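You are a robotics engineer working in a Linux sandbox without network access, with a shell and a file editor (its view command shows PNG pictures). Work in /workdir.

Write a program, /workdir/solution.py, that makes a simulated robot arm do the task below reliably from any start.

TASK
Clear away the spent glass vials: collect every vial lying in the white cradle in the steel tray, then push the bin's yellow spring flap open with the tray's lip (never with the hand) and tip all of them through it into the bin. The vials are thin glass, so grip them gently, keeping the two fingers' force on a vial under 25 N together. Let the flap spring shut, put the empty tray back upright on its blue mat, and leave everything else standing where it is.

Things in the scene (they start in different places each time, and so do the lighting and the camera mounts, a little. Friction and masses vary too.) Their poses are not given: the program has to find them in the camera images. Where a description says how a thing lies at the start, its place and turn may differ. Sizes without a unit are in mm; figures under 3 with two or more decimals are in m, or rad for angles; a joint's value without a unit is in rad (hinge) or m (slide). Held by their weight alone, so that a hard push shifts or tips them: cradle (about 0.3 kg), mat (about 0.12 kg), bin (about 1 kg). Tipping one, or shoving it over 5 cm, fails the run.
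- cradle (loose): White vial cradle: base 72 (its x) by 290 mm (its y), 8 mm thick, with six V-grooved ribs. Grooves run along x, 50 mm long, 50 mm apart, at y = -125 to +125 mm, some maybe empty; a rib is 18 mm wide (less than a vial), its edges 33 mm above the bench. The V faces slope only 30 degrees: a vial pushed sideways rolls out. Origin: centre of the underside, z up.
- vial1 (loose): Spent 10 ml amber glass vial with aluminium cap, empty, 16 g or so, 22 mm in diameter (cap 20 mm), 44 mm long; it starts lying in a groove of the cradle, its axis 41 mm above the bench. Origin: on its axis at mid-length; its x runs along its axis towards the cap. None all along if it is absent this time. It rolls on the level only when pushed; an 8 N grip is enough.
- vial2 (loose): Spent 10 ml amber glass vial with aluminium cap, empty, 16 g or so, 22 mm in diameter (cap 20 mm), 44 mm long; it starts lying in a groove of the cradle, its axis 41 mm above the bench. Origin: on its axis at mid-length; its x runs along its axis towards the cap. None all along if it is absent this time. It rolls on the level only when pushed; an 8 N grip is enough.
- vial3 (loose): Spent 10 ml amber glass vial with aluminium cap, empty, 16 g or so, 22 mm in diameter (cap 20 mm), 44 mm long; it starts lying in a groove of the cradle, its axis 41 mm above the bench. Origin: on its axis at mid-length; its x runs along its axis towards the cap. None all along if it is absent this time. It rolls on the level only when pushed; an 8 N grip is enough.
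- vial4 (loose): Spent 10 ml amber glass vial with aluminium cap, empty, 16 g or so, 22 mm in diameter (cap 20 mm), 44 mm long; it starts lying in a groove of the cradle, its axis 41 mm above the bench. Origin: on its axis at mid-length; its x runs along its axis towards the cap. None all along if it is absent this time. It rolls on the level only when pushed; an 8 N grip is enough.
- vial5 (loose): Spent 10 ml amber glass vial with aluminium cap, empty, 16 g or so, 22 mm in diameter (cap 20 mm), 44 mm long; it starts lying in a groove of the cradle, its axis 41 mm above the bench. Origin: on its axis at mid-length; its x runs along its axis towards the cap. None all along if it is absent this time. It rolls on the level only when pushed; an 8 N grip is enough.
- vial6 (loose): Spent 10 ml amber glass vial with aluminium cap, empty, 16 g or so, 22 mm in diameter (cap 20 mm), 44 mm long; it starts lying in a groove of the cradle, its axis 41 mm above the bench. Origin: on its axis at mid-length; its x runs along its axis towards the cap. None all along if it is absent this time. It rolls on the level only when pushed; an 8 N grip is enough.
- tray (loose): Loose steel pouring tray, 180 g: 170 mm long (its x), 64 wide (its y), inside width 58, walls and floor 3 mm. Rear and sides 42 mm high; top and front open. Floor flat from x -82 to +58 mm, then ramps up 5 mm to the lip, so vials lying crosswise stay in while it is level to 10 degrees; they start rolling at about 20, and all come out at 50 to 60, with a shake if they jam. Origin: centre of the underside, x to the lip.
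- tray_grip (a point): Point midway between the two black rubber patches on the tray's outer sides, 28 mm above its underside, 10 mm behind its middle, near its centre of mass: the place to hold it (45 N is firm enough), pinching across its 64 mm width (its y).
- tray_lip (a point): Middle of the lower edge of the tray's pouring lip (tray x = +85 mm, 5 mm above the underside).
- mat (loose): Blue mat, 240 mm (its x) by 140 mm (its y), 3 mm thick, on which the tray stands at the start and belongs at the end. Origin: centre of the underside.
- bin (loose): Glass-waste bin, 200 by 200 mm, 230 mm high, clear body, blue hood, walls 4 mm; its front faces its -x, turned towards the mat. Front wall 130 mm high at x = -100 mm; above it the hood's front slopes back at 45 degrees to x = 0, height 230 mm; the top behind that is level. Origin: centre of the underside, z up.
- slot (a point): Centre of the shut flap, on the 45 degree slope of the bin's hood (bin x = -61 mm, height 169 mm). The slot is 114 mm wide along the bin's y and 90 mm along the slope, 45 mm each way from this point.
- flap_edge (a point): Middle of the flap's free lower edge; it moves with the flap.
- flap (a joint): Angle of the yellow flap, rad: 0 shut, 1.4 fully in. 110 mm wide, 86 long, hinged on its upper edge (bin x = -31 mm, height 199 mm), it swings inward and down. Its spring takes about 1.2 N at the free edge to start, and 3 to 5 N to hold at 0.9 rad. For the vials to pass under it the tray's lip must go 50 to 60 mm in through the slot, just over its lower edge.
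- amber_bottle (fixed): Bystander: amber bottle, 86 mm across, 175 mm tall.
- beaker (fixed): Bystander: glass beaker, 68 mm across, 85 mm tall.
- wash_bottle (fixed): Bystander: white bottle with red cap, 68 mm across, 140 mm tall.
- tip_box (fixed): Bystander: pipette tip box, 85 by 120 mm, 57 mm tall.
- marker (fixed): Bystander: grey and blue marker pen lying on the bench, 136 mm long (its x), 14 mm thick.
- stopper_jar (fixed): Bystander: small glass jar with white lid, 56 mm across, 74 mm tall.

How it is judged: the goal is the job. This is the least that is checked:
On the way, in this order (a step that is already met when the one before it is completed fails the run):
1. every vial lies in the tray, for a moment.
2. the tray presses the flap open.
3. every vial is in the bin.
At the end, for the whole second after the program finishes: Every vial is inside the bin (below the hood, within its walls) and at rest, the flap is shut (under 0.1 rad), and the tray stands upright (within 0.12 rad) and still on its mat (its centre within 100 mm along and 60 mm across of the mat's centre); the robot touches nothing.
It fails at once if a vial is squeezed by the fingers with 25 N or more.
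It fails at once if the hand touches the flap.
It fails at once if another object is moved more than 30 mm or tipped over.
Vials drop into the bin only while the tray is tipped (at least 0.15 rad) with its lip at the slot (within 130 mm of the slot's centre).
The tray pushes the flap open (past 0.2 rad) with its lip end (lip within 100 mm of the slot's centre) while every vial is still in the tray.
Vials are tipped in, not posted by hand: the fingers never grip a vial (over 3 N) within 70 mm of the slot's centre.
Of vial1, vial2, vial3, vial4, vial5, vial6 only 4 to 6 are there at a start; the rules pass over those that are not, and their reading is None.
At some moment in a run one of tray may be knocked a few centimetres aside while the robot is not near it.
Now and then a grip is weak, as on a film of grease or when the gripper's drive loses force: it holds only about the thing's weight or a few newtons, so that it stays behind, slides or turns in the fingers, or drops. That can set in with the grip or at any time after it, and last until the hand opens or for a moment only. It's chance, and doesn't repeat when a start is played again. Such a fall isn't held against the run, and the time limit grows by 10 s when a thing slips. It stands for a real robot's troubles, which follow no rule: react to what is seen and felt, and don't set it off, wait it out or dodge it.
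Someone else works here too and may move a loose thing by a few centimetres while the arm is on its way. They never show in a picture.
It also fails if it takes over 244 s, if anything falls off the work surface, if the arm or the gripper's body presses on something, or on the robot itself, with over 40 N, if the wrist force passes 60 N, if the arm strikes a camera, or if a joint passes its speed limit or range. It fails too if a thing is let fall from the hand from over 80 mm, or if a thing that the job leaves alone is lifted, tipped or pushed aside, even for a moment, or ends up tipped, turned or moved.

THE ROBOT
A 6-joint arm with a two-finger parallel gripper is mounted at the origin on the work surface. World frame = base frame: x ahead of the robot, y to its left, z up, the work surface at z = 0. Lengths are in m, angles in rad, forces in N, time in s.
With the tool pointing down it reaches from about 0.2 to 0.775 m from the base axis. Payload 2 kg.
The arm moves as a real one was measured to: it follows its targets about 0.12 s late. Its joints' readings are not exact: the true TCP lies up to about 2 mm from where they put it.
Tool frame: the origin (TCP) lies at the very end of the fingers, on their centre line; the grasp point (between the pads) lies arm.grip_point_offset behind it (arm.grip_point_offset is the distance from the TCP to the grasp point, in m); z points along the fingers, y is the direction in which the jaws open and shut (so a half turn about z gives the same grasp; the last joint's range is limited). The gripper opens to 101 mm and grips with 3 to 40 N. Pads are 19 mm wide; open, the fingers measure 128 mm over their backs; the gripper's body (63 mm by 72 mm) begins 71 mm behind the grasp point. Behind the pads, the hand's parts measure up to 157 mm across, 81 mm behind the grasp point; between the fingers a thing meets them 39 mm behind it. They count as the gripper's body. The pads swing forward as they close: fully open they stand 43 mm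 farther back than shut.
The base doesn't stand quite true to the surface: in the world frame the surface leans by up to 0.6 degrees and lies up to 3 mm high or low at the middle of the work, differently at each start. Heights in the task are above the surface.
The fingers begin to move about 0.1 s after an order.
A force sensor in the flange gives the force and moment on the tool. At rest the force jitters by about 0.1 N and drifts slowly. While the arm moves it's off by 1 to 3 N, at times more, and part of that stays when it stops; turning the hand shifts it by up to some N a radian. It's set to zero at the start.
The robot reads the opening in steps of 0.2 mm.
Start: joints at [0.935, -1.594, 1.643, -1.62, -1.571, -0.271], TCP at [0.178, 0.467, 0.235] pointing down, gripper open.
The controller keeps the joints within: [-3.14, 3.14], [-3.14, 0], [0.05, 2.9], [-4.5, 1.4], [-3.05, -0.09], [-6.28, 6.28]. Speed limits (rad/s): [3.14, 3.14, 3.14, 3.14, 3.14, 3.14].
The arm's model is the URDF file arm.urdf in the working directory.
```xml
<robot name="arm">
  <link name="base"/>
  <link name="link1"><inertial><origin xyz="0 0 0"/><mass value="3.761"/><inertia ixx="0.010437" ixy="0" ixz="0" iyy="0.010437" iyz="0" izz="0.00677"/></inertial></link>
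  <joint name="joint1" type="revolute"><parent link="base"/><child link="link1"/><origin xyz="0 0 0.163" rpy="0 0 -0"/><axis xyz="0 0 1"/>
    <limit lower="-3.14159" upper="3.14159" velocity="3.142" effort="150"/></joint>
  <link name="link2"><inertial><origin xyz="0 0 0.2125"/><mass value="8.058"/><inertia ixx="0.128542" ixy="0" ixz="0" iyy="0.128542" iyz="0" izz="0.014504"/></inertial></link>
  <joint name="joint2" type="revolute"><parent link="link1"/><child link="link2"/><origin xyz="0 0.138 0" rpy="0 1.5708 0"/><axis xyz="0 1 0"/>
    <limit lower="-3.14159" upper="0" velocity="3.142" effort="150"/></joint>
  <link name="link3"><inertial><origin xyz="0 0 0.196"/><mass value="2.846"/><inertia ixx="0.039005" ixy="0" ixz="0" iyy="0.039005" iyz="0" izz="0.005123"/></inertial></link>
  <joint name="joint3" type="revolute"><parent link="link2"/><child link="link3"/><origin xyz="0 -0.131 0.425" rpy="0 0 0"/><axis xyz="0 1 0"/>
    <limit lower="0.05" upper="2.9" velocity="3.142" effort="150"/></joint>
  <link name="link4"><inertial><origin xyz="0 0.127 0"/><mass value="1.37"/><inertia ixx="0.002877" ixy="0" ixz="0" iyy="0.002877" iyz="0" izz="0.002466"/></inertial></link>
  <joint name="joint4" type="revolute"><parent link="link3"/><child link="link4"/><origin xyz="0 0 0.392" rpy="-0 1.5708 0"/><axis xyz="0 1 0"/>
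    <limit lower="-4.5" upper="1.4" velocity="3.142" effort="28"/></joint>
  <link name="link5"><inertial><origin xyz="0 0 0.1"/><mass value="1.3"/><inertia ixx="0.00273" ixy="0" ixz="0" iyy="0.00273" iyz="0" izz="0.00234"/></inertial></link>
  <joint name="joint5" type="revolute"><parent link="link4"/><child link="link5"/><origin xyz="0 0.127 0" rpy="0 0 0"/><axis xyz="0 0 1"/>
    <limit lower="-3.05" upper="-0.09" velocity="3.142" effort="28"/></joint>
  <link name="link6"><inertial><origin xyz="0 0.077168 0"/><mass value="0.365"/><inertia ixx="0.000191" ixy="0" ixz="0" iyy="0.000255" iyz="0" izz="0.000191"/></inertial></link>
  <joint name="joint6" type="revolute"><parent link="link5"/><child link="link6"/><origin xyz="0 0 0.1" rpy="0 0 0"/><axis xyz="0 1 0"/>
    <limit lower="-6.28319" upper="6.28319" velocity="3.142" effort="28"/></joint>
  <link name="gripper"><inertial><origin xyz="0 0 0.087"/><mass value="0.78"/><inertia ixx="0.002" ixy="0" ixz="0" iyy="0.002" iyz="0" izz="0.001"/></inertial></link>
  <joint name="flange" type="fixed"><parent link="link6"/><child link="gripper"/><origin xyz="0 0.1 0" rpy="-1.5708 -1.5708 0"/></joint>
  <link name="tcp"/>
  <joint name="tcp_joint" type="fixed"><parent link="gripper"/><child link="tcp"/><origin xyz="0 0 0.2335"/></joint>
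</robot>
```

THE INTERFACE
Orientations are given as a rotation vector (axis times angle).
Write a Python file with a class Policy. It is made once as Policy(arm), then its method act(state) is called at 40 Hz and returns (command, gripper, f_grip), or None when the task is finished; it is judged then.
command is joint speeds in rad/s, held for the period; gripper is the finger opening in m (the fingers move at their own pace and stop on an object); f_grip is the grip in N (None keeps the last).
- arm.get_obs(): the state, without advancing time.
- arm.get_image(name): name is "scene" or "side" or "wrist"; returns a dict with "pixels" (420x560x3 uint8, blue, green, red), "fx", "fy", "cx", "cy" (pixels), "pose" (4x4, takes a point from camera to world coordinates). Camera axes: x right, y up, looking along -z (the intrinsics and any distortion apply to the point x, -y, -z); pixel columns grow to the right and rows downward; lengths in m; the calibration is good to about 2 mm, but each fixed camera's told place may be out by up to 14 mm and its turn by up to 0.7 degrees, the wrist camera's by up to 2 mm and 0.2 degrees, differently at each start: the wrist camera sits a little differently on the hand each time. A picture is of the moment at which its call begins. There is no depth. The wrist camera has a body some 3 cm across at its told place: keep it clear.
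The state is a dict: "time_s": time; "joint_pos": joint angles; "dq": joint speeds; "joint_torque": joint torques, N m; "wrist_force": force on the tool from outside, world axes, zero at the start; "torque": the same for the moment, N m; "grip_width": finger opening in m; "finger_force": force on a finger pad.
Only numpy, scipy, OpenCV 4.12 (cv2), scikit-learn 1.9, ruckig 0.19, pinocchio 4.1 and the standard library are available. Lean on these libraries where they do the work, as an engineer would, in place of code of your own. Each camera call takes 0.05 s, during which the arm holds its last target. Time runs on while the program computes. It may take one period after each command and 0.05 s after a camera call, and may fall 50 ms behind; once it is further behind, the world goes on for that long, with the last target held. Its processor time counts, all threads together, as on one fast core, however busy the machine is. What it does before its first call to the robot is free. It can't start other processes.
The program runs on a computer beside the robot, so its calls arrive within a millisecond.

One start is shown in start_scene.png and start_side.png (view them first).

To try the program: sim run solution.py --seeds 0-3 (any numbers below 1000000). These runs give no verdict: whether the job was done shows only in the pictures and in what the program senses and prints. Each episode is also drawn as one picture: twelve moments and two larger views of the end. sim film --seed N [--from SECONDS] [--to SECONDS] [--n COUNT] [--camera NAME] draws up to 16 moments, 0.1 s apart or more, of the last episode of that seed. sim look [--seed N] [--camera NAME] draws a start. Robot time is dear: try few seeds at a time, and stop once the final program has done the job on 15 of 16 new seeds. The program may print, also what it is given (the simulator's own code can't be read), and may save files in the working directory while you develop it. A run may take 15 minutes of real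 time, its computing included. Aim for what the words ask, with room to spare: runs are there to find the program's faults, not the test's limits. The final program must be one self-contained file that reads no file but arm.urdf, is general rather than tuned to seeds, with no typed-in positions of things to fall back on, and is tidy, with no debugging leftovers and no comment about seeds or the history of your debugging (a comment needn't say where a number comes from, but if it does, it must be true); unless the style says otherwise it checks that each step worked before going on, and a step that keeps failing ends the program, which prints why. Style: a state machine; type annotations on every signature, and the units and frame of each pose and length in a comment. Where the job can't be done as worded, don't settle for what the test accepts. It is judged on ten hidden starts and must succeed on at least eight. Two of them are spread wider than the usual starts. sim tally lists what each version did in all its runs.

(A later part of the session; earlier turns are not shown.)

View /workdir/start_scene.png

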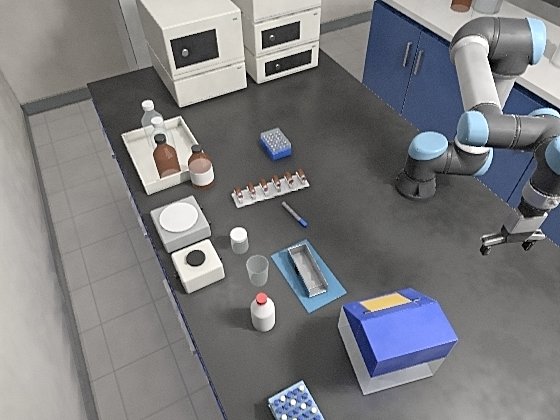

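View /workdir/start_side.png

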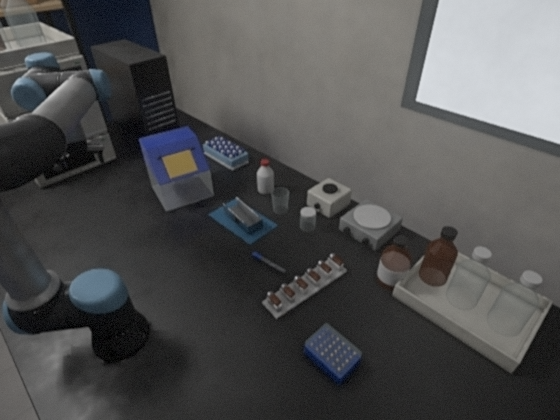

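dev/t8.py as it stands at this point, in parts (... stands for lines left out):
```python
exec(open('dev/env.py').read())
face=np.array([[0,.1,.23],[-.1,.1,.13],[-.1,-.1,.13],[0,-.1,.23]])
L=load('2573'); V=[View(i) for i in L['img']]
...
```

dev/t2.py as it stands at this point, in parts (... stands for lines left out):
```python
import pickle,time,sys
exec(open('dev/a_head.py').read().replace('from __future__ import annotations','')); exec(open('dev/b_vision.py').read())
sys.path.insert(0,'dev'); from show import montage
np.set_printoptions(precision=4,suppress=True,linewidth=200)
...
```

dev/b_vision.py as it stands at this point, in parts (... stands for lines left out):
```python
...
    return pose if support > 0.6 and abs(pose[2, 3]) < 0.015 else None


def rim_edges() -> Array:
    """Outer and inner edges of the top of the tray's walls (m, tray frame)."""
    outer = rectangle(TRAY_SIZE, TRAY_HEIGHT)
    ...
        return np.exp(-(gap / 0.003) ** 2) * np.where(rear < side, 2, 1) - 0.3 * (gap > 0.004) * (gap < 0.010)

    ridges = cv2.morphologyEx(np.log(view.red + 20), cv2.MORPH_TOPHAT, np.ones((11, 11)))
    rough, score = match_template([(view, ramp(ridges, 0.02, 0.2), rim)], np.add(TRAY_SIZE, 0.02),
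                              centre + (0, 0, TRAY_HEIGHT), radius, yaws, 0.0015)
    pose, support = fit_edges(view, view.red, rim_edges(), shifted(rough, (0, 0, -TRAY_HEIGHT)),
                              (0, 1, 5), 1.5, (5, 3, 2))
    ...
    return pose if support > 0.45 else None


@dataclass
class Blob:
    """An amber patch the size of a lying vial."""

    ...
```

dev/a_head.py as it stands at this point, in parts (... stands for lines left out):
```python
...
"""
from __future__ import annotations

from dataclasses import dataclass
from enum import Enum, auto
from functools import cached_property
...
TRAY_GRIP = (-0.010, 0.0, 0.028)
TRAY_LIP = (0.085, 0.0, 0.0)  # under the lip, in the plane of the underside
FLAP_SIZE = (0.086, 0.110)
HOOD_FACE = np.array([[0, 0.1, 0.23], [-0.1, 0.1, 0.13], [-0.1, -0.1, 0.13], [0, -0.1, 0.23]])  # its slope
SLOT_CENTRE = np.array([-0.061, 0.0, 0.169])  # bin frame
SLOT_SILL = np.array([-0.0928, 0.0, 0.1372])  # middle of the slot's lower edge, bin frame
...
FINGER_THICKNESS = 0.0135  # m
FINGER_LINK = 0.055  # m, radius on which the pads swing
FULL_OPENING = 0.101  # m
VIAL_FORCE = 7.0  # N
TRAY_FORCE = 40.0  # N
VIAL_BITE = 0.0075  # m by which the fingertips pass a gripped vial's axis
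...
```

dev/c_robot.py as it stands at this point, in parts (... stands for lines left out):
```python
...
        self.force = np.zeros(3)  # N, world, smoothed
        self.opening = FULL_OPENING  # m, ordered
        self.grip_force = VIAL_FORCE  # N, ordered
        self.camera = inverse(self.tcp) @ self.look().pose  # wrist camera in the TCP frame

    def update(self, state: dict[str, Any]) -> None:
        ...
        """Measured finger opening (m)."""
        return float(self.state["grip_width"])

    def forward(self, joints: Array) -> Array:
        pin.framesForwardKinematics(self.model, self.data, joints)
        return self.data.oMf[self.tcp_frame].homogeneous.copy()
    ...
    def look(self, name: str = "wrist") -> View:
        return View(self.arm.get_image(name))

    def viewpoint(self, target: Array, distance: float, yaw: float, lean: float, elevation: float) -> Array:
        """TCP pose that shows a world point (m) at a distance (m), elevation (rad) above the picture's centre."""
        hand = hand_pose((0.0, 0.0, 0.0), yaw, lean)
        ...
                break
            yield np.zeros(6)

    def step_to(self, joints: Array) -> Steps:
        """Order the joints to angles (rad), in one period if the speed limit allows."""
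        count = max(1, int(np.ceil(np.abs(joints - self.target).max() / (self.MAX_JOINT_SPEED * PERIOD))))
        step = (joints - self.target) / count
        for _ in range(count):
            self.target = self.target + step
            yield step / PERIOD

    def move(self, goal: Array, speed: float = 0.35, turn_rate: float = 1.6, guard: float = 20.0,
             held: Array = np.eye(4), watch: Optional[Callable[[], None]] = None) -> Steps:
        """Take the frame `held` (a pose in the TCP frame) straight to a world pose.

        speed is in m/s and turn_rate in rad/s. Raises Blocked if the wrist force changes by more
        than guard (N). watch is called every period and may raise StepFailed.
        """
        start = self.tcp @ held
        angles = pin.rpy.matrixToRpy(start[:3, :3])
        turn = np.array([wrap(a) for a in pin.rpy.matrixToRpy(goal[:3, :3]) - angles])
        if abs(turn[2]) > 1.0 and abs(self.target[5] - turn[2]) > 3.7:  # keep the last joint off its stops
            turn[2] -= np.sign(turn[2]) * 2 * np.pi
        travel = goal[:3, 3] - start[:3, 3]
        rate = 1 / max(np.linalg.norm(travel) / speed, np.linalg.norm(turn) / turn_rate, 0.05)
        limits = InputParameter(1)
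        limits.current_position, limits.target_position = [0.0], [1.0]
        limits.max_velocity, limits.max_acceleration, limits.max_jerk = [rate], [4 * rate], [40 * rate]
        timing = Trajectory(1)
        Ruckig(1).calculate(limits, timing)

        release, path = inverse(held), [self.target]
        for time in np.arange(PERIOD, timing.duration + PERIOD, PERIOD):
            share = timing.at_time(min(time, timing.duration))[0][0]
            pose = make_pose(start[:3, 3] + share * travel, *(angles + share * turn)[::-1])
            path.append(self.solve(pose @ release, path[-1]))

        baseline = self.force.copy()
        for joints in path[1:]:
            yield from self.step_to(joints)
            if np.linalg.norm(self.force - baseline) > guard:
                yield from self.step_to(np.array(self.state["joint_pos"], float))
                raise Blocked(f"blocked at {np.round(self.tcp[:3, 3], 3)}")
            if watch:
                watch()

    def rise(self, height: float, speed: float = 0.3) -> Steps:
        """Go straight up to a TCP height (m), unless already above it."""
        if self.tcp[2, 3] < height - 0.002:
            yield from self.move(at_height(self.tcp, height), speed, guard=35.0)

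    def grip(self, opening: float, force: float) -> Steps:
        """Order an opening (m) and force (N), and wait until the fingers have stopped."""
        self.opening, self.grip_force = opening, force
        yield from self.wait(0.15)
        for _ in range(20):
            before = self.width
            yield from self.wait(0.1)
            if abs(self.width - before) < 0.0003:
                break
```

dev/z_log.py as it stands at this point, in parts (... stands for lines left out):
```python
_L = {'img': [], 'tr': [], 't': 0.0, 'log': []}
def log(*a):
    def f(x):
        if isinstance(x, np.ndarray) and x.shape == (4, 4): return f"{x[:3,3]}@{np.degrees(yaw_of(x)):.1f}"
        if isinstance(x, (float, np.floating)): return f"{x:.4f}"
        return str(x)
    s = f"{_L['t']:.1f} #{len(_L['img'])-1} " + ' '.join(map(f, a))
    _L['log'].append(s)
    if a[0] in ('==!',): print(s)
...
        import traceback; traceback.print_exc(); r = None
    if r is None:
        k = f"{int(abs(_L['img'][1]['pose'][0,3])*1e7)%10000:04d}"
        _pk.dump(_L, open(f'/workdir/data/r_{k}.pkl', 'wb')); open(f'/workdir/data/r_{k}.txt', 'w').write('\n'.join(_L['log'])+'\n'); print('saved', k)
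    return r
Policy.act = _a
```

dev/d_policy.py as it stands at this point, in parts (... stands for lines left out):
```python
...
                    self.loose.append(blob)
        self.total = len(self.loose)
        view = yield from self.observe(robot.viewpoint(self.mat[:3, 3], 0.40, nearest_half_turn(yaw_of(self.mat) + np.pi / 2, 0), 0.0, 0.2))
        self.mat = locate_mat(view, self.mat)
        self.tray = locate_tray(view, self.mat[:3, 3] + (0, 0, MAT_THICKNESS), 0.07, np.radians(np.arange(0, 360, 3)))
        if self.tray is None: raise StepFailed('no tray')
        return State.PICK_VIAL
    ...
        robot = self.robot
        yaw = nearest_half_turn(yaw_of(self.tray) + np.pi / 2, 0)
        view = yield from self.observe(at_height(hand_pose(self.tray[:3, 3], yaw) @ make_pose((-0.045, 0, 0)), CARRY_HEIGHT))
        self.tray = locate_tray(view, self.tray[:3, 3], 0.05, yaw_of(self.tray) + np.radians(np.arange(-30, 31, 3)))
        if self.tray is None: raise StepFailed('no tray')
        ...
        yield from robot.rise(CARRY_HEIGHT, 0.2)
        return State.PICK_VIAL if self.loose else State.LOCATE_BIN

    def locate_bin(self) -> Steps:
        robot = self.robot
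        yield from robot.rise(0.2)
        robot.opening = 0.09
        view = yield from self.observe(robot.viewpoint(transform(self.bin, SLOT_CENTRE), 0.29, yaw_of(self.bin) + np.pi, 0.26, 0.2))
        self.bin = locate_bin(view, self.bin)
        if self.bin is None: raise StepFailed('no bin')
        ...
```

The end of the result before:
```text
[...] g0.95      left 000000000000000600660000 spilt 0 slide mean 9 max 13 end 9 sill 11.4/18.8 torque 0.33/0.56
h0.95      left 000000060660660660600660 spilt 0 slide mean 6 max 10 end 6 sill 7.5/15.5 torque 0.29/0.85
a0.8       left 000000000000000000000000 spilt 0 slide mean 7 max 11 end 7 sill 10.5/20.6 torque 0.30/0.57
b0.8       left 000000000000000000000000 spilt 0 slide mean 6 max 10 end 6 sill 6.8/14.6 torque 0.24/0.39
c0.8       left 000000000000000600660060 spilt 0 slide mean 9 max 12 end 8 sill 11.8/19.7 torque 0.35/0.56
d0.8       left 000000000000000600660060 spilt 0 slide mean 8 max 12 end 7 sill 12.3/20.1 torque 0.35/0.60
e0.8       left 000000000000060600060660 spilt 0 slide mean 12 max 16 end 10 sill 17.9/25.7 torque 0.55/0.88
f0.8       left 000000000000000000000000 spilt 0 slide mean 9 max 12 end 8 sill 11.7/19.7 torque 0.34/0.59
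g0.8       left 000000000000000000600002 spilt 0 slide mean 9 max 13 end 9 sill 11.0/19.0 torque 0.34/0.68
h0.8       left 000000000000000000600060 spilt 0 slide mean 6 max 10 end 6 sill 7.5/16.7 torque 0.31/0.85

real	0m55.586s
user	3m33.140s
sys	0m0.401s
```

```bash
cd /workdir; cat > dev/t9.py <<'E'
exec(open('dev/env.py').read())
for k,b,t0 in (('9457',make_pose((.5396,.3572,.0047),np.radians(82.9)),26.7),('0768',make_pose((.5272,.4031,.001),np.radians(75.6)),8.0)):
    L=load(k)
    for s in L['tr'][::8]:
        if abs(s['time_s']-t0)<1.5: print(round(s['time_s'],2),transform(inverse(b),s['tcp'][:3,3]),np.round(s['wrist_force'],1))
    print()
ims=[]
for k,b,idx in (('9457',make_pose((.5396,.3572,.0047),np.radians(82.9)),(2,8,12,13)),('0768',make_pose((.5272,.4031,.001),np.radians(75.6)),(2,8,12,13)),('4390',make_pose((.4585,.4278,.0086),np.radians(80.1)),(2,8,12,13))):
    L=load(k)
    H=np.vstack([HOOD_FACE,[[.1,.1,.23],[.1,-.1,.23],[.1,.1,.13],[.1,-.1,.13]]])
    for i in idx:
        v=View(L['img'][i]); px=v.project(transform(b,H)); hull=cv2.convexHull(px.astype(np.float32),returnPoints=False,clockwise=True)[:,0]
        p,s=fit_edges(v,v.blue-v.red,outline(H[hull]),b,(0,1,5),2,(16,8,4,3)); r=inverse(b)@p; print(k,i,d(r),s)
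        o=L['img'][i]['pixels'].copy(); draw(o,v,p,H[hull]); ims.append(o[200:400,270:490])
montage(ims,'m.png',4,2)
E
python3 dev/t9.py
```

View /workdir/m.png

```text
25.26 [-0.134   0.0001  0.1444] [-3.7 -2.  -1.2]
25.46 [-0.1338  0.0001  0.1444] [-3.9 -2.2 -1.4]
25.66 [-0.1292  0.0001  0.1444] [-3.9 -2.4 -0.9]
25.86 [-0.1244  0.0001  0.1444] [-3.8 -2.3 -1.8]
26.06 [-0.124   0.0001  0.1444] [-3.9 -1.7 -1.3]
26.26 [-0.124   0.0001  0.1444] [-3.6 -2.2 -1.3]
26.46 [-0.124   0.0001  0.1444] [-4.  -2.2 -1.4]
26.66 [-0.1216  0.0001  0.1444] [-3.9 -2.4 -1.5]
26.86 [-0.1173  0.0001  0.1444] [-4.5 -2.3 -1.3]
27.06 [-0.117   0.0001  0.1444] [-4.3 -1.9 -1.5]
27.26 [-0.117   0.0001  0.1444] [-4.6 -1.8 -1.3]
27.46 [-0.117   0.0001  0.1444] [-4.4 -2.2 -1.5]
27.66 [-0.1195  0.0001  0.1444] [-4.3 -1.7 -1. ]
27.86 [-0.127   0.0001  0.1444] [-4.3 -0.7 -0.8]
28.06 [-0.1332  0.0001  0.1444] [-4.1 -0.9 -1. ]

6.9 [-0.4446 -0.1175  0.2195] [ 0.2 -3.5 -1.4]
7.1 [-0.3849 -0.1027  0.2301] [ 1.7 -2.3 -1.1]
7.3 [-0.3179 -0.0862  0.2419] [ 0.3 -3.2 -1.5]
7.5 [-0.2509 -0.0697  0.2537] [ 1.7 -2.8 -0.2]
7.7 [-0.1839 -0.0531  0.2656] [-1.1 -4.4 -1.1]
7.9 [-0.1186 -0.037   0.2771] [-3.  -3.9  2.1]
8.1 [-0.0893 -0.0298  0.2823] [-1.5 -1.9 -0.4]
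8.3 [-0.0889 -0.0297  0.2824] [-2.  -2.8 -0.3]
8.6 [-0.0889 -0.0297  0.2824] [-1.8 -3.2 -0.9]
8.8 [-0.1021 -0.0327  0.2814] [-2.5 -1.6 -0.7]
9.0 [-0.1413 -0.0417  0.2786] [-0.1 -3.5 -1. ]
9.2 [-0.1832 -0.0512  0.2756] [-0.6 -2.7 -0.3]
9.4 [-0.2251 -0.0608  0.2726] [-1.1 -2.8  0.1]

9457 2 (array([0.0134, 0.0003, 0.    ]), 0.15) 0.7829787234042553
9457 8 (array([0.0136, 0.    , 0.    ]), 0.45) 0.7872340425531915
9457 12 (array([0.0135, 0.    , 0.    ]), 0.26) 0.7914893617021277
9457 13 (array([ 0.029 , -0.0169,  0.    ]), 0.48) 0.8808510638297873
0768 2 (array([-0.0165, -0.0233,  0.    ]), -0.04) 0.7617021276595745
0768 8 (array([ 0.0009, -0.005 ,  0.    ]), -0.0) 0.7276595744680852
0768 12 (array([ 0.0009, -0.005 ,  0.    ]), 0.03) 0.7489361702127659
0768 13 (array([ 0.001 , -0.0054,  0.    ]), 0.02) 0.7489361702127659
4390 2 (array([-0.0027,  0.0144,  0.    ]), 0.06) 0.8680851063829788
4390 8 (array([-0.0029,  0.0144,  0.    ]), 0.11) 0.8765957446808511
4390 12 (array([-0.0027,  0.0143,  0.    ]), 0.19) 0.8765957446808511
4390 13 (array([0.0123, 0.0148, 0.    ]), 0.22) 0.8680851063829788
```

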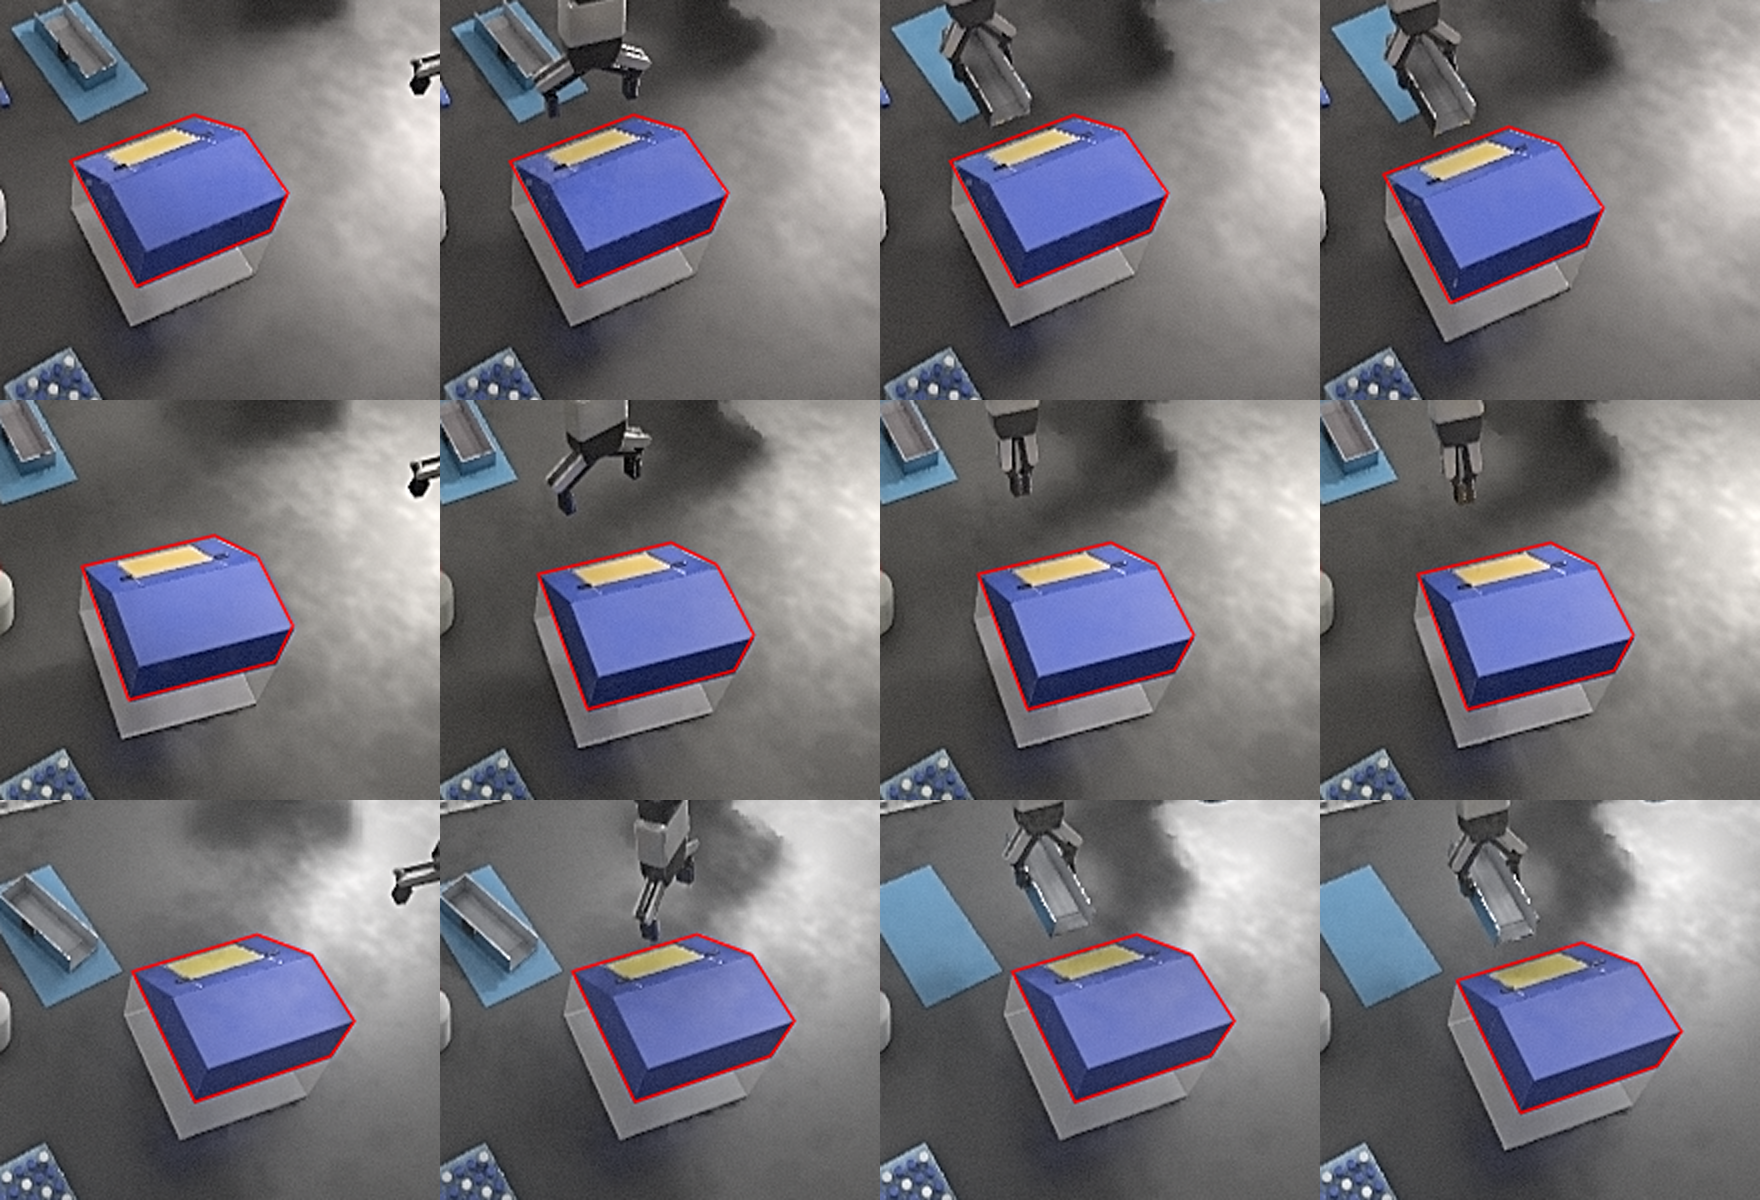

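```bash
cd /workdir; python3 - <<'E'
import re
s=open('dev/b_vision.py').read()
s=re.sub(r"\n *log\(.*","",s)
s=s.replace('''    rough, score = match_template([(view, ramp(ridges, 0.02, 0.2), rim)], np.add(TRAY_SIZE, 0.02),
                              centre''','''    rough, _ = match_template([(view, ramp(ridges, 0.02, 0.2), rim)], np.add(TRAY_SIZE, 0.02),
                              centre''')
s=s.replace('''def rim_edges()''','''def track_hood(view: View, guess: Array) -> Optional[Array]:
    """Pose of the bin from its blue hood's outline, as this camera's calibration has it."""
    corners = np.vstack([HOOD_FACE, HOOD_FACE * (0, 1, 1) + (BIN_HALF_WIDTH, 0, 0)])
    pixels = view.project(transform(guess, corners)).astype(np.float32)
    hull = cv2.convexHull(pixels, clockwise=True, returnPoints=False)[:, 0]
    pose, support = fit_edges(view, view.blue - view.red, outline(corners[hull]), guess,
                              (0, 1, 5), 2.0, (20, 10, 4, 3))
    return pose if support > 0.45 else None


def rim_edges()''')
s=s.replace('''@dataclass
class Blob''','''def track_tray(view: View, guess: Array, free: Sequence[int]) -> tuple[Array, float]:
    """Pose of the held tray from its rim and rear wall, and the share of edges that agree."""
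    x, y = -TRAY_SIZE[0] / 2, TRAY_SIZE[1] / 2
    wall = np.array([[x, y, TRAY_HEIGHT], [x, y, 0], [x, -y, 0], [x, -y, TRAY_HEIGHT]])
    rim = rim_edges()
    edges = np.concatenate([rim[rim[:, 0, 0] < 0.02], edge_samples(wall), edge_samples(wall[::-1])])
    return fit_edges(view, view.red, edges, guess, free, 1.5, (8, 4, 2))


@dataclass
class Blob''')
open('dev/b_vision.py','w').write(s)

s=open('dev/a_head.py').read()
s=s.replace("HOOD_FACE =","BIN_HALF_WIDTH = 0.1\nHOOD_FACE =")
open('dev/a_head.py','w').write(s)

s=open('dev/c_robot.py').read()
a=s.index('    def step_to'); b=s.index('    def rise')
s=s[:a]+'''    def step_to(self, joints: Array) -> Steps:
        """Order the joints to angles (rad), in one period if the speed limit allows."""
        count = 1 + int(np.abs(joints - self.target).max() / (self.MAX_JOINT_SPEED * PERIOD))
        step = (joints - self.target) / count
        for _ in range(count):
            self.target = self.target + step
            yield step / PERIOD

    def plan(self, path: Callable[[float], Array], duration: float) -> list[Array]:
        """Joint targets (rad), one per period, along TCP poses path(0) to path(1).

        duration (s) is the time at cruising speed; it is stretched if a joint would be too fast.
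        """
        limits = InputParameter(1)
        limits.current_position, limits.target_position = [0.0], [1.0]
        limits.max_velocity, limits.max_acceleration, limits.max_jerk = (
            [factor / duration] for factor in (1, 4.5, 45))
        timing = Trajectory(1)
        Ruckig(1).calculate(limits, timing)
        joints = [self.target]
        for time in np.arange(PERIOD, timing.duration + PERIOD, PERIOD):
            joints.append(self.solve(path(timing.at_time(min(time, timing.duration))[0][0]), joints[-1]))
        excess = np.abs(np.diff(joints[1:], axis=0)).max() / (self.MAX_JOINT_SPEED * PERIOD)
        if excess > 1 and duration > 10:
            raise StepFailed("the path runs through a singular arm posture")
        return joints[1:] if excess <= 1 else self.plan(path, duration * excess * 1.05)

    def follow(self, path: Callable[[float], Array], duration: float, guard: float) -> Steps:
        """Run along a path of TCP poses; raises Blocked if the wrist force changes by guard (N)."""
        baseline = self.force.copy()
        for joints in self.plan(path, duration):
            yield from self.step_to(joints)
            if np.linalg.norm(self.force - baseline) > guard:
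                yield from self.step_to(np.array(self.state["joint_pos"], float))
                raise Blocked(f"the hand was blocked at {np.round(self.tcp[:3, 3], 3)}")
            if self.watch:
                self.watch()

    def move(self, goal: Array, speed: float = 0.4, turn_rate: float = 1.8, guard: float = 22.0,
             held: Array = np.eye(4)) -> Steps:
        """Take the frame `held` (a pose in the TCP frame) straight to a world pose, in m/s and rad/s."""
        start, release = self.tcp @ held, inverse(held)
        angles = pin.rpy.matrixToRpy(start[:3, :3])
        turn = np.array([wrap(angle) for angle in pin.rpy.matrixToRpy(goal[:3, :3]) - angles])
        if abs(turn[2]) > 1.0 and abs(self.target[5] - turn[2]) > 4.0:  # keep the last joint off its stops
            turn[2] -= np.sign(turn[2]) * 2 * np.pi
        travel = goal[:3, 3] - start[:3, 3]

        def path(share: float) -> Array:
            return make_pose(start[:3, 3] + share * travel, *(angles + share * turn)[::-1]) @ release

        yield from self.follow(path, max(np.linalg.norm(travel) / speed, np.linalg.norm(turn) / turn_rate, 0.02), guard)

    def touch_down(self, goal: Array, speed: float, guard: float, held: Array = np.eye(4)) -> Steps:
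        """Like move, but ends without failing on contact."""
        try:
            yield from self.move(goal, speed, guard=guard, held=held)
        except Blocked:
            pass

    def travel(self, goal: Array, height: float) -> Steps:
        """Go to a TCP pose, crossing over at no less than a height (m)."""
        yield from self.rise(height)
        if goal[2, 3] < height:
            yield from self.move(at_height(goal, height))
        yield from self.move(goal)

'''+s[b:]
s=s.replace("        self.camera =","        self.watch: Optional[Callable[[], None]] = None  # called while moving; may raise StepFailed\n        self.camera =")
s=s.replace('''    def forward(''','''    @property
    def squeeze(self) -> float:
        """Measured force on a finger pad, as a share of the ordered grip."""
        return float(self.state["finger_force"]) / self.grip_force

    def forward(''')
s=s.replace('''    def viewpoint(''','''    def steady_look(self) -> Steps:
        """Wait for the arm to stand still; returns the wrist camera's view."""
        yield from self.settle()
        return self.look()

    def viewpoint(''')
open('dev/c_robot.py','w').write(s)
E
cat > dev/d_policy.py <<'E'
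# ------------------------------------------------------------------ policy

class State(Enum):
    SURVEY = auto()
    PICK_VIAL = auto()
    PLACE_VIAL = auto()
    LOCATE_BIN = auto()
    GRASP_TRAY = auto()
    OPEN_FLAP = auto()
    POUR = auto()
    RETURN_TRAY = auto()
    RECOVER = auto()
    DONE = auto()


MAX_FAILURES = 6  # of any one state
SURVEY_BEARINGS = np.radians((30, 0, -30))  # about the base axis
SURVEY_POSE = hand_pose((0.44, 0.0, 0.42), 0.0, -0.38)  # TCP at bearing 0, camera looking down
CLEAR_HEIGHT = 0.27  # m, TCP height that clears the bin and all bystanders
CARRY_HEIGHT = 0.125  # m, TCP height between the cradle and the tray

# Lip positions at the slot: tilt (degrees), depth past the sill and gap above it (m, tray axes).
# Tipped, the tray's underside holds the light bin against the flap's push, so the gap is small.
# The sweep is brisk: vials that wait at a half-open flap climb it and jam.
READY = (-6.0, -0.030, 0.006)
PRESS = (-6.0, 0.034, 0.003)
POUR_SWEEP = (PRESS, (20.0, 0.030, 0.002), (41.0, 0.060, 0.002), (52.0, 0.060, 0.003))
POUR_TIME = 0.6  # s at cruising speed


def lip_at_slot(tilt_degrees: float, depth: float, gap: float) -> Array:
    """Pose (bin frame) of the tray's lip, depth (m) past the sill and gap (m) above it."""
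    return make_pose(SLOT_SILL, pitch=np.radians(tilt_degrees)) @ make_pose((depth, 0.0, gap))


def heading(start: Array, end: Array) -> float:
    """Direction (rad) from one world point (m) to another."""
    return float(np.arctan2(end[1] - start[1], end[0] - start[0]))


def within(pose: Array, size: Sequence[float], point: Array, grow: float = 0.0) -> bool:
    """Whether a world point (m) lies over a thing's footprint (m), grown by grow (m)."""
    x, y, _ = transform(inverse(pose), point)
    return bool(inside(x, y, size, grow))


def required(value: Any, failure: str) -> Any:
    if value is None:
        raise StepFailed(failure)
    return value


class Policy:
    """The state machine. Each state is a generator of joint speeds that returns the next state."""

    def __init__(self, arm: Any) -> None:
        self.robot = Robot(arm)
        self.mat: Optional[Array] = None  # poses, world
        self.tray: Optional[Array] = None
        self.bin: Optional[Array] = None
        self.hood_bias = np.eye(4)  # bin pose relative to where the scene camera puts it
        self.held = np.eye(4)  # pose of the held thing in the TCP frame
        self.held_seen = np.eye(4)  # the same as the wrist camera saw it when gripping the tray
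        self.held_width: Optional[float] = None  # m, finger opening while something is held
        self.loose: list[Blob] = []  # vials still to be collected
        self.total = 0  # vials found at the start
        self.in_tray = 0
        self.binned = 0
        self.failures: Counter[State] = Counter()
        self.steps = self.run()

    def act(self, state: dict[str, Any]) -> Optional[tuple[Array, float, float]]:
        self.robot.update(state)
        speeds = next(self.steps, None)
        return None if speeds is None else (speeds, self.robot.opening, self.robot.grip_force)

    def run(self) -> Steps:
        handlers = {
            State.SURVEY: self.survey, State.PICK_VIAL: self.pick_vial, State.PLACE_VIAL: self.place_vial,
            State.LOCATE_BIN: self.locate_bin, State.GRASP_TRAY: self.grasp_tray,
            State.OPEN_FLAP: self.open_flap, State.POUR: self.pour, State.RETURN_TRAY: self.return_tray,
            State.RECOVER: self.recover,
        }
        state = State.SURVEY
        while state is not State.DONE:
            try:
                state = yield from handlers[state]()
            except StepFailed as failure:
                self.report(f"{state.name} failed: {failure}")
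                self.failures[state] += 1
                if self.failures[state] >= MAX_FAILURES:
                    self.report(f"giving up, as {state.name} keeps failing")
                    return
                state = State.RECOVER
            self.robot.watch = None

    def report(self, text: str) -> None:
        print(f"[{self.robot.state['time_s']:5.1f} s] {text}")

    # ---- looking

    def find_bin_and_mat(self, views: Sequence[View]) -> None:
        """Rough poses of the mat and the bin, which faces the mat."""
        mat, score = spot_mat(views, SURVEY_POSE[:3, 3] * (1, 1, 0), 0.5)
        if score < 0.4:
            raise StepFailed("no mat in sight")
        for view in [self.robot.look("side"), self.robot.look("scene"), *views]:
            contour = flap_outline(view)
            if contour is not None:
                slot = view.on_plane(contour.mean(axis=0), SLOT_CENTRE[2])
                self.mat, self.bin = mat, make_pose(slot, heading(mat[:3, 3], slot)) @ make_pose(-SLOT_CENTRE)
                return
        raise StepFailed("no bin in sight")

    def find_tray(self, view: View, centre: Array, radius: float, yaws: Array) -> Optional[Array]:
        """Pose of the tray near a centre (m, world), standing on the mat or on the bench."""
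        for _ in range(2):
            height = self.mat[2, 3] + MAT_THICKNESS * within(self.mat, MAT_SIZE, centre)
            tray = locate_tray(view, np.array([centre[0], centre[1], height]), radius, yaws)
            if tray is None or within(self.mat, MAT_SIZE, tray[:3, 3]) == within(self.mat, MAT_SIZE, centre):
                break
            centre, radius, yaws = tray[:3, 3], 0.01, np.array([yaw_of(tray)])
        return tray

    def refind_tray(self, view: View) -> None:
        """Update the tray's pose, allowing for a knock."""
        yaws = yaw_of(self.tray) + np.radians(np.arange(-36, 37, 3))
        self.tray = required(self.find_tray(view, self.tray[:3, 3], 0.06, yaws), "the tray is not where it was")

    def inspect_mat(self) -> Steps:
        """Measure the mat and the tray from above and count the vials in the tray."""
        robot = self.robot
        yaw = nearest_half_turn(yaw_of(self.mat) + np.pi / 2, 0.0)
        yield from robot.travel(robot.viewpoint(self.mat[:3, 3], 0.44, yaw, -0.1, 0.2), CLEAR_HEIGHT)
        view = yield from robot.steady_look()
        self.mat = required(locate_mat(view, self.mat), "the mat is not where it was")
        yaws = np.radians(np.arange(0, 360, 3))
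        tray = self.find_tray(view, self.mat[:3, 3], 0.09, yaws)
        if tray is None and self.tray is not None:
            yield from robot.travel(robot.viewpoint(self.tray[:3, 3], 0.46, 0.0, -0.2, 0.15), CLEAR_HEIGHT)
            view = yield from robot.steady_look()
            tray = self.find_tray(view, self.tray[:3, 3], 0.13, yaws)
        self.tray = required(tray, "no upright tray in sight")
        self.in_tray, _ = tray_load(view, self.tray)

    def follow_bin(self) -> None:
        """Update the bin's pose from the scene camera, if that can see it."""
        seen = track_hood(self.robot.look("scene"), self.bin @ inverse(self.hood_bias))
        if seen is not None:
            self.bin = seen @ self.hood_bias

    # ---- checks on the grip

    def holding(self) -> bool:
        return self.held_width is not None and abs(self.robot.width - self.held_width) < 0.004

    def check_held(self) -> None:
        if not self.holding():
            raise StepFailed("the thing slipped out of the fingers")

    def check_firm(self) -> None:
        self.check_held()
        if self.robot.squeeze < 0.6:
            raise StepFailed("the grip has gone weak")

    def check_tray_seated(self) -> Steps:
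        """Check that the tray has not slid or turned in the fingers; returns the number of vials in it."""
        view = yield from self.robot.steady_look()
        self.check_held()
        expected = view.pose @ inverse(self.robot.camera) @ self.held_seen
        seen, support = track_tray(view, expected, (0, 2, 4))
        slide, turn = pose_gap(expected, seen)
        if support < 0.25 or slide > 0.004 or turn > np.radians(3):
            raise StepFailed("the tray has shifted in the fingers")
        return tray_load(view, seen)[0]

    def close_on(self, width: float, force: float) -> Steps:
        """Close on a thing of a width (m) with a force (N) and check the grip."""
        yield from self.robot.settle()
        yield from self.robot.grip(width - 0.010, force)
        if abs(self.robot.width - width) > 0.003 or self.robot.squeeze < 0.6:
            raise StepFailed(f"poor grip: {self.robot.width * 1000:.0f} mm, {self.robot.squeeze:.0%} of the force")
        self.held_width = self.robot.width

    def release(self, clearance: float) -> Steps:
        """Open the fingers by a clearance (m)."""
        self.held_width = None
        yield from self.robot.grip(self.robot.width + clearance, self.robot.grip_force)

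    # ---- states

    def survey(self) -> Steps:
        """Look over the whole bench and decide what is left to do."""
        robot = self.robot
        yield from robot.rise(CLEAR_HEIGHT)
        robot.opening = FULL_OPENING
        views = []
        for bearing in SURVEY_BEARINGS:
            yield from robot.move(make_pose(yaw=bearing) @ SURVEY_POSE, 0.5)
            views.append((yield from robot.steady_look()))
        if self.mat is None:
            self.find_bin_and_mat(views)
        yield from self.inspect_mat()

        self.loose = []
        for blob in (blob for view in views for blob in vial_blobs(view, GROOVE_HEIGHT)):
            on_floor = blob.view.on_plane(blob.pixel, VIAL_RADIUS)
            if (reachable(blob.place) and not within(self.tray, TRAY_SIZE, on_floor)
                    and not within(self.bin, [2 * BIN_HALF_WIDTH] * 2, on_floor)
                    and all(np.linalg.norm(blob.place - other.place) > 0.025 for other in self.loose)):
                self.loose.append(blob)
        self.loose.sort(key=lambda blob: -np.linalg.norm(blob.place))
        self.total = max(self.total, len(self.loose) + self.in_tray)
        self.report(f"{len(self.loose)} vials loose, {self.in_tray} in the tray, {self.binned} poured")
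        if self.loose:
            return State.PICK_VIAL
        if self.in_tray:
            return State.LOCATE_BIN
        if not within(self.mat, MAT_SIZE, self.tray[:3, 3], -0.025):
            return State.GRASP_TRAY
        self.report(f"done: {self.binned} of {self.total} vials poured, the tray is on its mat")
        return State.DONE

    def pick_vial(self) -> Steps:
        """Measure the next vial from two places, grip it across its body and lift it."""
        robot = self.robot
        place, yaw = self.loose[-1].place, self.loose.pop().yaw
        yaw = nearest_half_turn(yaw, heading(place, self.mat[:3, 3]))
        across = make_pose(yaw=yaw)[:3, 1]
        robot.opening = VIAL_OPENING

        def sight(pose: Array, expected: Array, tolerance: float) -> Steps:
            yield from robot.move(pose)
            blobs = vial_blobs((yield from robot.steady_look()), expected[2])
            blobs = [blob for blob in blobs if np.linalg.norm(blob.place - expected) < tolerance]
            return min(blobs, key=lambda blob: np.linalg.norm(blob.place - expected), default=None)

        aside = place - 0.06 * np.sign(across @ place) * across
        far = yield from sight(hand_pose(aside + (0, 0, 0.15), yaw), place, 0.045)
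        if far is None:
            return State.PICK_VIAL if self.loose else State.SURVEY
        yaw = nearest_half_turn(far.yaw, yaw)
        near = yield from sight(hand_pose(far.place + (0, 0, 0.065), yaw), far.place, 0.02)
        vial = vial_pose(far, required(near, "the vial has moved"))
        height = vial[2, 3] - self.mat[2, 3]
        if not VIAL_RADIUS - 0.007 < height < GROOVE_HEIGHT + 0.009:
            raise StepFailed("the two views of the vial disagree")

        tips = vial[:3, 3] - 0.003 * vial[:3, 0] - (0, 0, VIAL_BITE)
        grasp = hand_pose(tips - (0, 0, pad_retreat(2 * VIAL_RADIUS)), nearest_half_turn(yaw_of(vial), yaw))
        glass = transform(vial, np.array([-GLASS_OFFSET, 0.0, 0.0]))
        required((yield from sight(shifted(grasp, (0, 0, 0.021)), glass, 0.006)), "the vial has moved")
        yield from robot.move(grasp, 0.035, guard=5.0)
        yield from self.close_on(2 * VIAL_RADIUS, VIAL_FORCE)
        self.held = inverse(grasp) @ vial
        robot.watch = self.check_held
        yield from robot.rise(CARRY_HEIGHT, 0.25)
        return State.PLACE_VIAL

    def place_vial(self) -> Steps:
        """Lay the vial crosswise in the tray, rolling the earlier ones back with the finger."""
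        robot = self.robot
        robot.watch = self.check_held
        yaw = nearest_half_turn(yaw_of(self.tray) + np.pi / 2, 0.0)
        over = hand_pose(self.tray[:3, 3], yaw) @ make_pose((-0.045, 0.0, 0.0))
        yield from robot.travel(at_height(over, CARRY_HEIGHT), CARRY_HEIGHT)
        view = yield from robot.steady_look()
        self.refind_tray(view)
        count, front = tray_load(view, self.tray)
        room = FINGER_THICKNESS + VIAL_RADIUS + 0.0035
        rest = min(TRAY_REAR + 2 * VIAL_RADIUS * max(count, 1) + room, TRAY_FLOOR[0][0])
        entry = max(rest, front + room + 0.002)
        yaw = nearest_half_turn(yaw_of(self.tray) + np.pi / 2, yaw)

        def above_floor(x: float, lift: float) -> Array:
            axis = np.array([x, 0.0, np.interp(x, *TRAY_FLOOR) + VIAL_RADIUS + lift])
            return hand_pose(transform(self.tray, axis), yaw) @ make_pose(-self.held[:3, 3])

        yield from robot.move(above_floor(entry, 0.046), 0.3)
        yield from robot.move(above_floor(entry, 0.009), 0.07, guard=6.0)
        yield from robot.touch_down(above_floor(entry, -0.001), 0.018, 2.5)
        lift = robot.tcp[2, 3] - above_floor(entry, 0.0)[2, 3] + 0.002
        yield from robot.move(above_floor(entry, lift), 0.05)
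        yield from robot.touch_down(above_floor(rest, lift), 0.05, 6.0)
        yield from robot.settle()
        robot.watch = None
        yield from self.release(0.005)
        yield from robot.rise(CARRY_HEIGHT, 0.25)
        return State.PICK_VIAL if self.loose else State.SURVEY

    def locate_bin(self) -> Steps:
        """Measure the bin from close by, and tie the scene camera's view of it to that."""
        robot = self.robot
        slot = transform(self.bin, SLOT_CENTRE)
        yield from robot.travel(robot.viewpoint(slot, 0.29, yaw_of(self.bin) + np.pi, 0.26, 0.2), CLEAR_HEIGHT)
        yield from robot.wait(0.3)
        self.bin = required(locate_bin((yield from robot.steady_look()), self.bin), "no shut flap in sight")
        seen = track_hood(robot.look("scene"), self.bin)
        if seen is not None:
            self.hood_bias = inverse(seen) @ self.bin
        return State.GRASP_TRAY

    def grasp_tray(self) -> Steps:
        """Grip the tray by its rubber patches and try the grip with a short lift."""
        robot = self.robot
        robot.opening = TRAY_OPENING
        yield from robot.travel(robot.viewpoint(self.tray[:3, 3], 0.33, yaw_of(self.tray) + np.pi, 0.0, 0.13),
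                                CLEAR_HEIGHT)
        self.refind_tray((yield from robot.steady_look()))
        reach = robot.arm.grip_point_offset + pad_retreat(TRAY_SIZE[1])
        grip = hand_pose(TRAY_GRIP, np.pi, TRAY_LEAN) @ make_pose((0.0, 0.0, reach))  # TCP in the tray frame
        yield from robot.move(shifted(self.tray @ grip, (0, 0, 0.045)), 0.25)
        yield from robot.move(self.tray @ grip, 0.06, guard=8.0)
        yield from self.close_on(TRAY_SIZE[1], TRAY_FORCE)
        self.held = inverse(grip)
        view = robot.look()
        hand = view.pose @ inverse(robot.camera)
        self.held_seen = inverse(hand) @ track_tray(view, hand @ self.held, (0, 1, 2, 4, 5))[0]
        robot.watch = self.check_firm
        yield from robot.move(shifted(self.tray, (0, 0, 0.012)), 0.08, held=self.held)
        yield from self.check_tray_seated()
        return State.OPEN_FLAP if self.in_tray else State.RETURN_TRAY

    def sweep_lip(self, knots: Sequence[Sequence[float]], duration: float, guard: float) -> Steps:
        """Take the lip through positions at the slot, evenly in tilt, in a duration (s)."""
        release = inverse(self.held @ make_pose(TRAY_LIP))
        table = np.array(knots)
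        shares = (table[:, 0] - table[0, 0]) / (table[-1, 0] - table[0, 0])

        def path(share: float) -> Array:
            return self.bin @ lip_at_slot(*(np.interp(share, shares, column) for column in table.T)) @ release

        yield from self.robot.move(path(0.0), 0.05, guard=guard)
        yield from self.robot.follow(path, duration, guard)

    def move_lip(self, position: Sequence[float], speed: float, guard: float = 22.0) -> Steps:
        """Take the lip straight to a position at the slot, in m/s."""
        yield from self.robot.move(self.bin @ lip_at_slot(*position), speed, 1.2, guard,
                                   self.held @ make_pose(TRAY_LIP))

    def open_flap(self) -> Steps:
        """Carry the tray to the slot, nose up, and press the flap in with the lip."""
        robot = self.robot
        robot.watch = self.check_firm
        ready = self.bin @ lip_at_slot(*READY) @ inverse(make_pose(TRAY_LIP))
        raised = at_height(robot.tcp @ self.held, ready[2, 3]) @ make_pose(pitch=np.radians(READY[0]))
        yield from robot.move(raised, 0.25, held=self.held)
        yield from robot.move(ready, 0.25, 1.5, held=self.held)
        yield from self.check_tray_seated()
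        self.follow_bin()
        yield from self.move_lip(READY, 0.15)
        yield from self.move_lip(PRESS, 0.08, guard=10.0)
        yield from self.check_tray_seated()
        return State.POUR

    def pour(self) -> Steps:
        """Tip the vials under the flap; if they jam, roll them back and tip again."""
        robot = self.robot
        robot.watch = self.check_held
        for _ in range(3):
            self.follow_bin()
            yield from self.sweep_lip(POUR_SWEEP, POUR_TIME, 35.0)
            yield from robot.wait(0.6)
            left = yield from self.check_tray_seated()
            self.binned += self.in_tray - min(left, self.in_tray)
            self.in_tray = min(left, self.in_tray)
            self.follow_bin()
            if not left:
                yield from self.move_lip((POUR_SWEEP[-1][0], -0.02, 0.004), 0.12, 30.0)
                yield from self.move_lip((0.0, READY[1], READY[2]), 0.15)
                return State.RETURN_TRAY
            self.report(f"{left} vials jammed; tipping again")
            yield from self.sweep_lip((POUR_SWEEP[-1], (46.0, 0.032, 0.003), (25.0, 0.026, 0.003), PRESS), 1.5, 35.0)
            yield from robot.wait(0.8)
        raise StepFailed("the vials keep jamming")

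    def return_tray(self) -> Steps:
        """Set the tray down in the middle of the mat and let go."""
        robot = self.robot
        robot.watch = self.check_held
        lip = transform(inverse(self.bin) @ robot.tcp @ self.held, np.array(TRAY_LIP))
        if lip[0] > -BIN_HALF_WIDTH - 0.01 and lip[2] > 0.05:
            yield from self.move_lip((READY[0], 0.02, 0.010), 0.12, 35.0)
            yield from self.move_lip((READY[0], READY[1], 0.010), 0.15, 35.0)
        tray = robot.tcp @ self.held
        home = make_pose(self.mat[:3, 3] + (0, 0, MAT_THICKNESS), nearest_half_turn(yaw_of(self.mat), yaw_of(tray)))
        if tray[2, 3] < 0.03 and within(self.mat, MAT_SIZE, tray[:3, 3], -0.025):
            home = at_height(make_pose(tray[:3, 3], yaw_of(tray)), home[2, 3])
        else:
            yield from robot.move(at_height(home, max(tray[2, 3], 0.03)), 0.25, held=self.held)
            yield from robot.touch_down(shifted(home, (0, 0, 0.025)), 0.25, 12.0, self.held)
        yield from robot.touch_down(home, 0.035, 8.0, self.held)
        yield from robot.settle()
        robot.watch = None
        self.tray = home
        yield from self.release(TRAY_OPENING - TRAY_SIZE[1])
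        return State.SURVEY

    def recover(self) -> Steps:
        """After a failed step: put down whatever is held, or else start again from a survey."""
        robot = self.robot
        yield from robot.wait(0.1)
        if self.holding() and self.held_width > 0.055:
            return State.RETURN_TRAY
        if self.holding():
            yield from robot.rise(CARRY_HEIGHT, 0.25)
            yield from self.inspect_mat()
            return State.PLACE_VIAL
        if self.held_width is not None and self.held_width > 0.055:
            self.tray = at_height(robot.tcp @ self.held, self.mat[2, 3])
        yield from self.release(0.010)
        return State.SURVEY
E
sed -i 's/^from dataclasses/from collections import Counter\nfrom dataclasses/; s/^VIAL_FORCE = /VIAL_OPENING = 0.036  # m, fits between neighbours in the cradle\nTRAY_OPENING = 0.090  # m\nVIAL_FORCE = /' dev/a_head.py
cat > dev/z_log.py <<'E'


# ---- development logging
import pickle as _pk, os as _os, inspect as _insp
np.set_printoptions(precision=4, suppress=True, linewidth=200)
_L = {'img': [], 'tr': [], 't': 0.0, 'log': []}
def _f(x):
    if isinstance(x, np.ndarray) and x.shape == (4, 4): return f"{x[:3,3]}@{np.degrees(yaw_of(x)):.1f}"
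    if isinstance(x, (float, np.floating)): return f"{x:.4f}"
    if isinstance(x, tuple): return ' '.join(map(_f, x))
    return str(x)
def log(*a): _L['log'].append(f"{_L['t']:.1f} #{len(_L['img'])-1} " + _f(a))
def _lk(self, name='wrist'):
    im = self.arm.get_image(name); _L['img'].append(dict(im, name=name, t=_L['t'])); return View(im)
Robot.look = _lk
_fe = fit_edges
def fit_edges(*a):
    r = _fe(*a); _L['sup'] = r[1]; return r
def _wrap(n):
    g = globals()[n]
    def h(*a):
        _L['sup'] = ''; r = g(*a)
        if n == 'track_tray':
            s = inverse(a[1]) @ r[0]; log(n, s[:3, 3], np.degrees(pin.rpy.matrixToRpy(s[:3, :3])).round(1), r[1])
        else: log(n, r, _L['sup'])
        return r
    globals()[n] = h
for _n in ('locate_mat', 'locate_bin', 'locate_tray', 'track_hood', 'track_tray', 'tray_load', 'vial_pose'): _wrap(_n)
def _ws(n):
    g = getattr(Policy, n)
    def h(self):
        log('==', n); return (yield from g(self))
    setattr(Policy, n, h)
for _s in State:
    if hasattr(Policy, _s.name.lower()): _ws(_s.name.lower())
_rp = Policy.report
def _r(self, t): log('!!', t); _rp(self, t)
Policy.report = _r
_act = Policy.act
def _a(self, st):
    _L['t'] = st['time_s']; _L['tr'].append(dict(st, tcp=self.robot.tcp, op=self.robot.opening))
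    try: r = _act(self, st) if st['time_s'] < 242 else None
    except Exception:
        import traceback; print(traceback.format_exc()); r = None
    if r is None:
        self.robot.look('scene'); self.robot.look('side')
        k = f"{int(abs(_L['img'][0]['pose'][0,3])*1e8)%10000:04d}"; i = 0
        while _os.path.exists(f'/workdir/data/r_{k}{chr(97+i)}.pkl'): i += 1
        k += chr(97+i)
        _pk.dump(_L, open(f'/workdir/data/r_{k}.pkl', 'wb')); open(f'/workdir/data/r_{k}.txt', 'w').write('\n'.join(_L['log'])+'\n'); print('saved', k)
    return r
Policy.act = _a
E
cat > dev/build.sh <<'E'
cd /workdir; cat dev/a_head.py dev/b_vision.py dev/c_robot.py dev/d_policy.py > solution.py; cat solution.py dev/z_log.py > dev/dbg.py
E
sh dev/build.sh; df -h /workdir | tail -1; time sim run dev/dbg.py --seeds 0-3
```

```text
/dev/vda        252G  2.1G   80G   3% /
seed 0: ran (108.32 s, 1.19 s of it while the program computed)
  peaks (forces smoothed over 0.04 s; joint_speed as a share of its limit): {'wrist_N': 10.34, 'joint_speed': 0.75}; upsets: ['tray knocked at 42.0 s']
  printed:
    [  6.0 s] 6 vials loose, 0 in the tray, 0 poured
    [ 80.5 s] 0 vials loose, 6 in the tray, 0 poured
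    [106.6 s] 0 vials loose, 0 in the tray, 6 poured
    [106.6 s] done: 6 of 6 vials poured, the tray is on its mat
    saved 2620a
seed 1: ran (101.18 s, 1.03 s of it while the program computed)
  peaks (forces smoothed over 0.04 s; joint_speed as a share of its limit): {'wrist_N': 11.31, 'joint_speed': 0.73}; upsets: ['tray knocked at 34.6 s']
  printed:
    [  5.7 s] 5 vials loose, 0 in the tray, 0 poured
    [ 72.4 s] 0 vials loose, 5 in the tray, 0 poured
    [ 99.5 s] 0 vials loose, 0 in the tray, 5 poured
    [ 99.5 s] done: 5 of 5 vials poured, the tray is on its mat
    saved 2539a
seed 2: ran (101.45 s, 0.8 s of it while the program computed)
  peaks (forces smoothed over 0.04 s; joint_speed as a share of its limit): {'wrist_N': 13.64, 'joint_speed': 0.73}; upsets: ['tray knocked at 41.9 s']
  printed:
    [  5.8 s] 5 vials loose, 0 in the tray, 0 poured
    [ 71.0 s] 0 vials loose, 5 in the tray, 0 poured
    [ 99.8 s] 0 vials loose, 0 in the tray, 5 poured
    [ 99.8 s] done: 5 of 5 vials poured, the tray is on its mat
    saved 2399a
seed 3: ran (99.91 s, 1.13 s of it while the program computed)
  peaks (forces smoothed over 0.04 s; joint_speed as a share of its limit): {'wrist_N': 11.72, 'joint_speed': 0.73}; upsets: ['tray knocked at 33.8 s', 'bin was moved 25 mm at 70.9 s']
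  printed:
    [  5.6 s] 5 vials loose, 0 in the tray, 0 poured
    [ 69.0 s] 0 vials loose, 5 in the tray, 0 poured
    [ 98.2 s] 0 vials loose, 0 in the tray, 5 poured
    [ 98.2 s] done: 5 of 5 vials poured, the tray is on its mat
    saved 2561a
seed 0 drawn, picture: /workdir/pics/film_16_0.png
seed 1 drawn, picture: /workdir/pics/film_16_1.png
seed 2 drawn, picture: /workdir/pics/film_16_2.png
seed 3 drawn, picture: /workdir/pics/film_16_3.png
4 run

real	4m52.709s
user	0m0.071s
sys	0m0.013s
```

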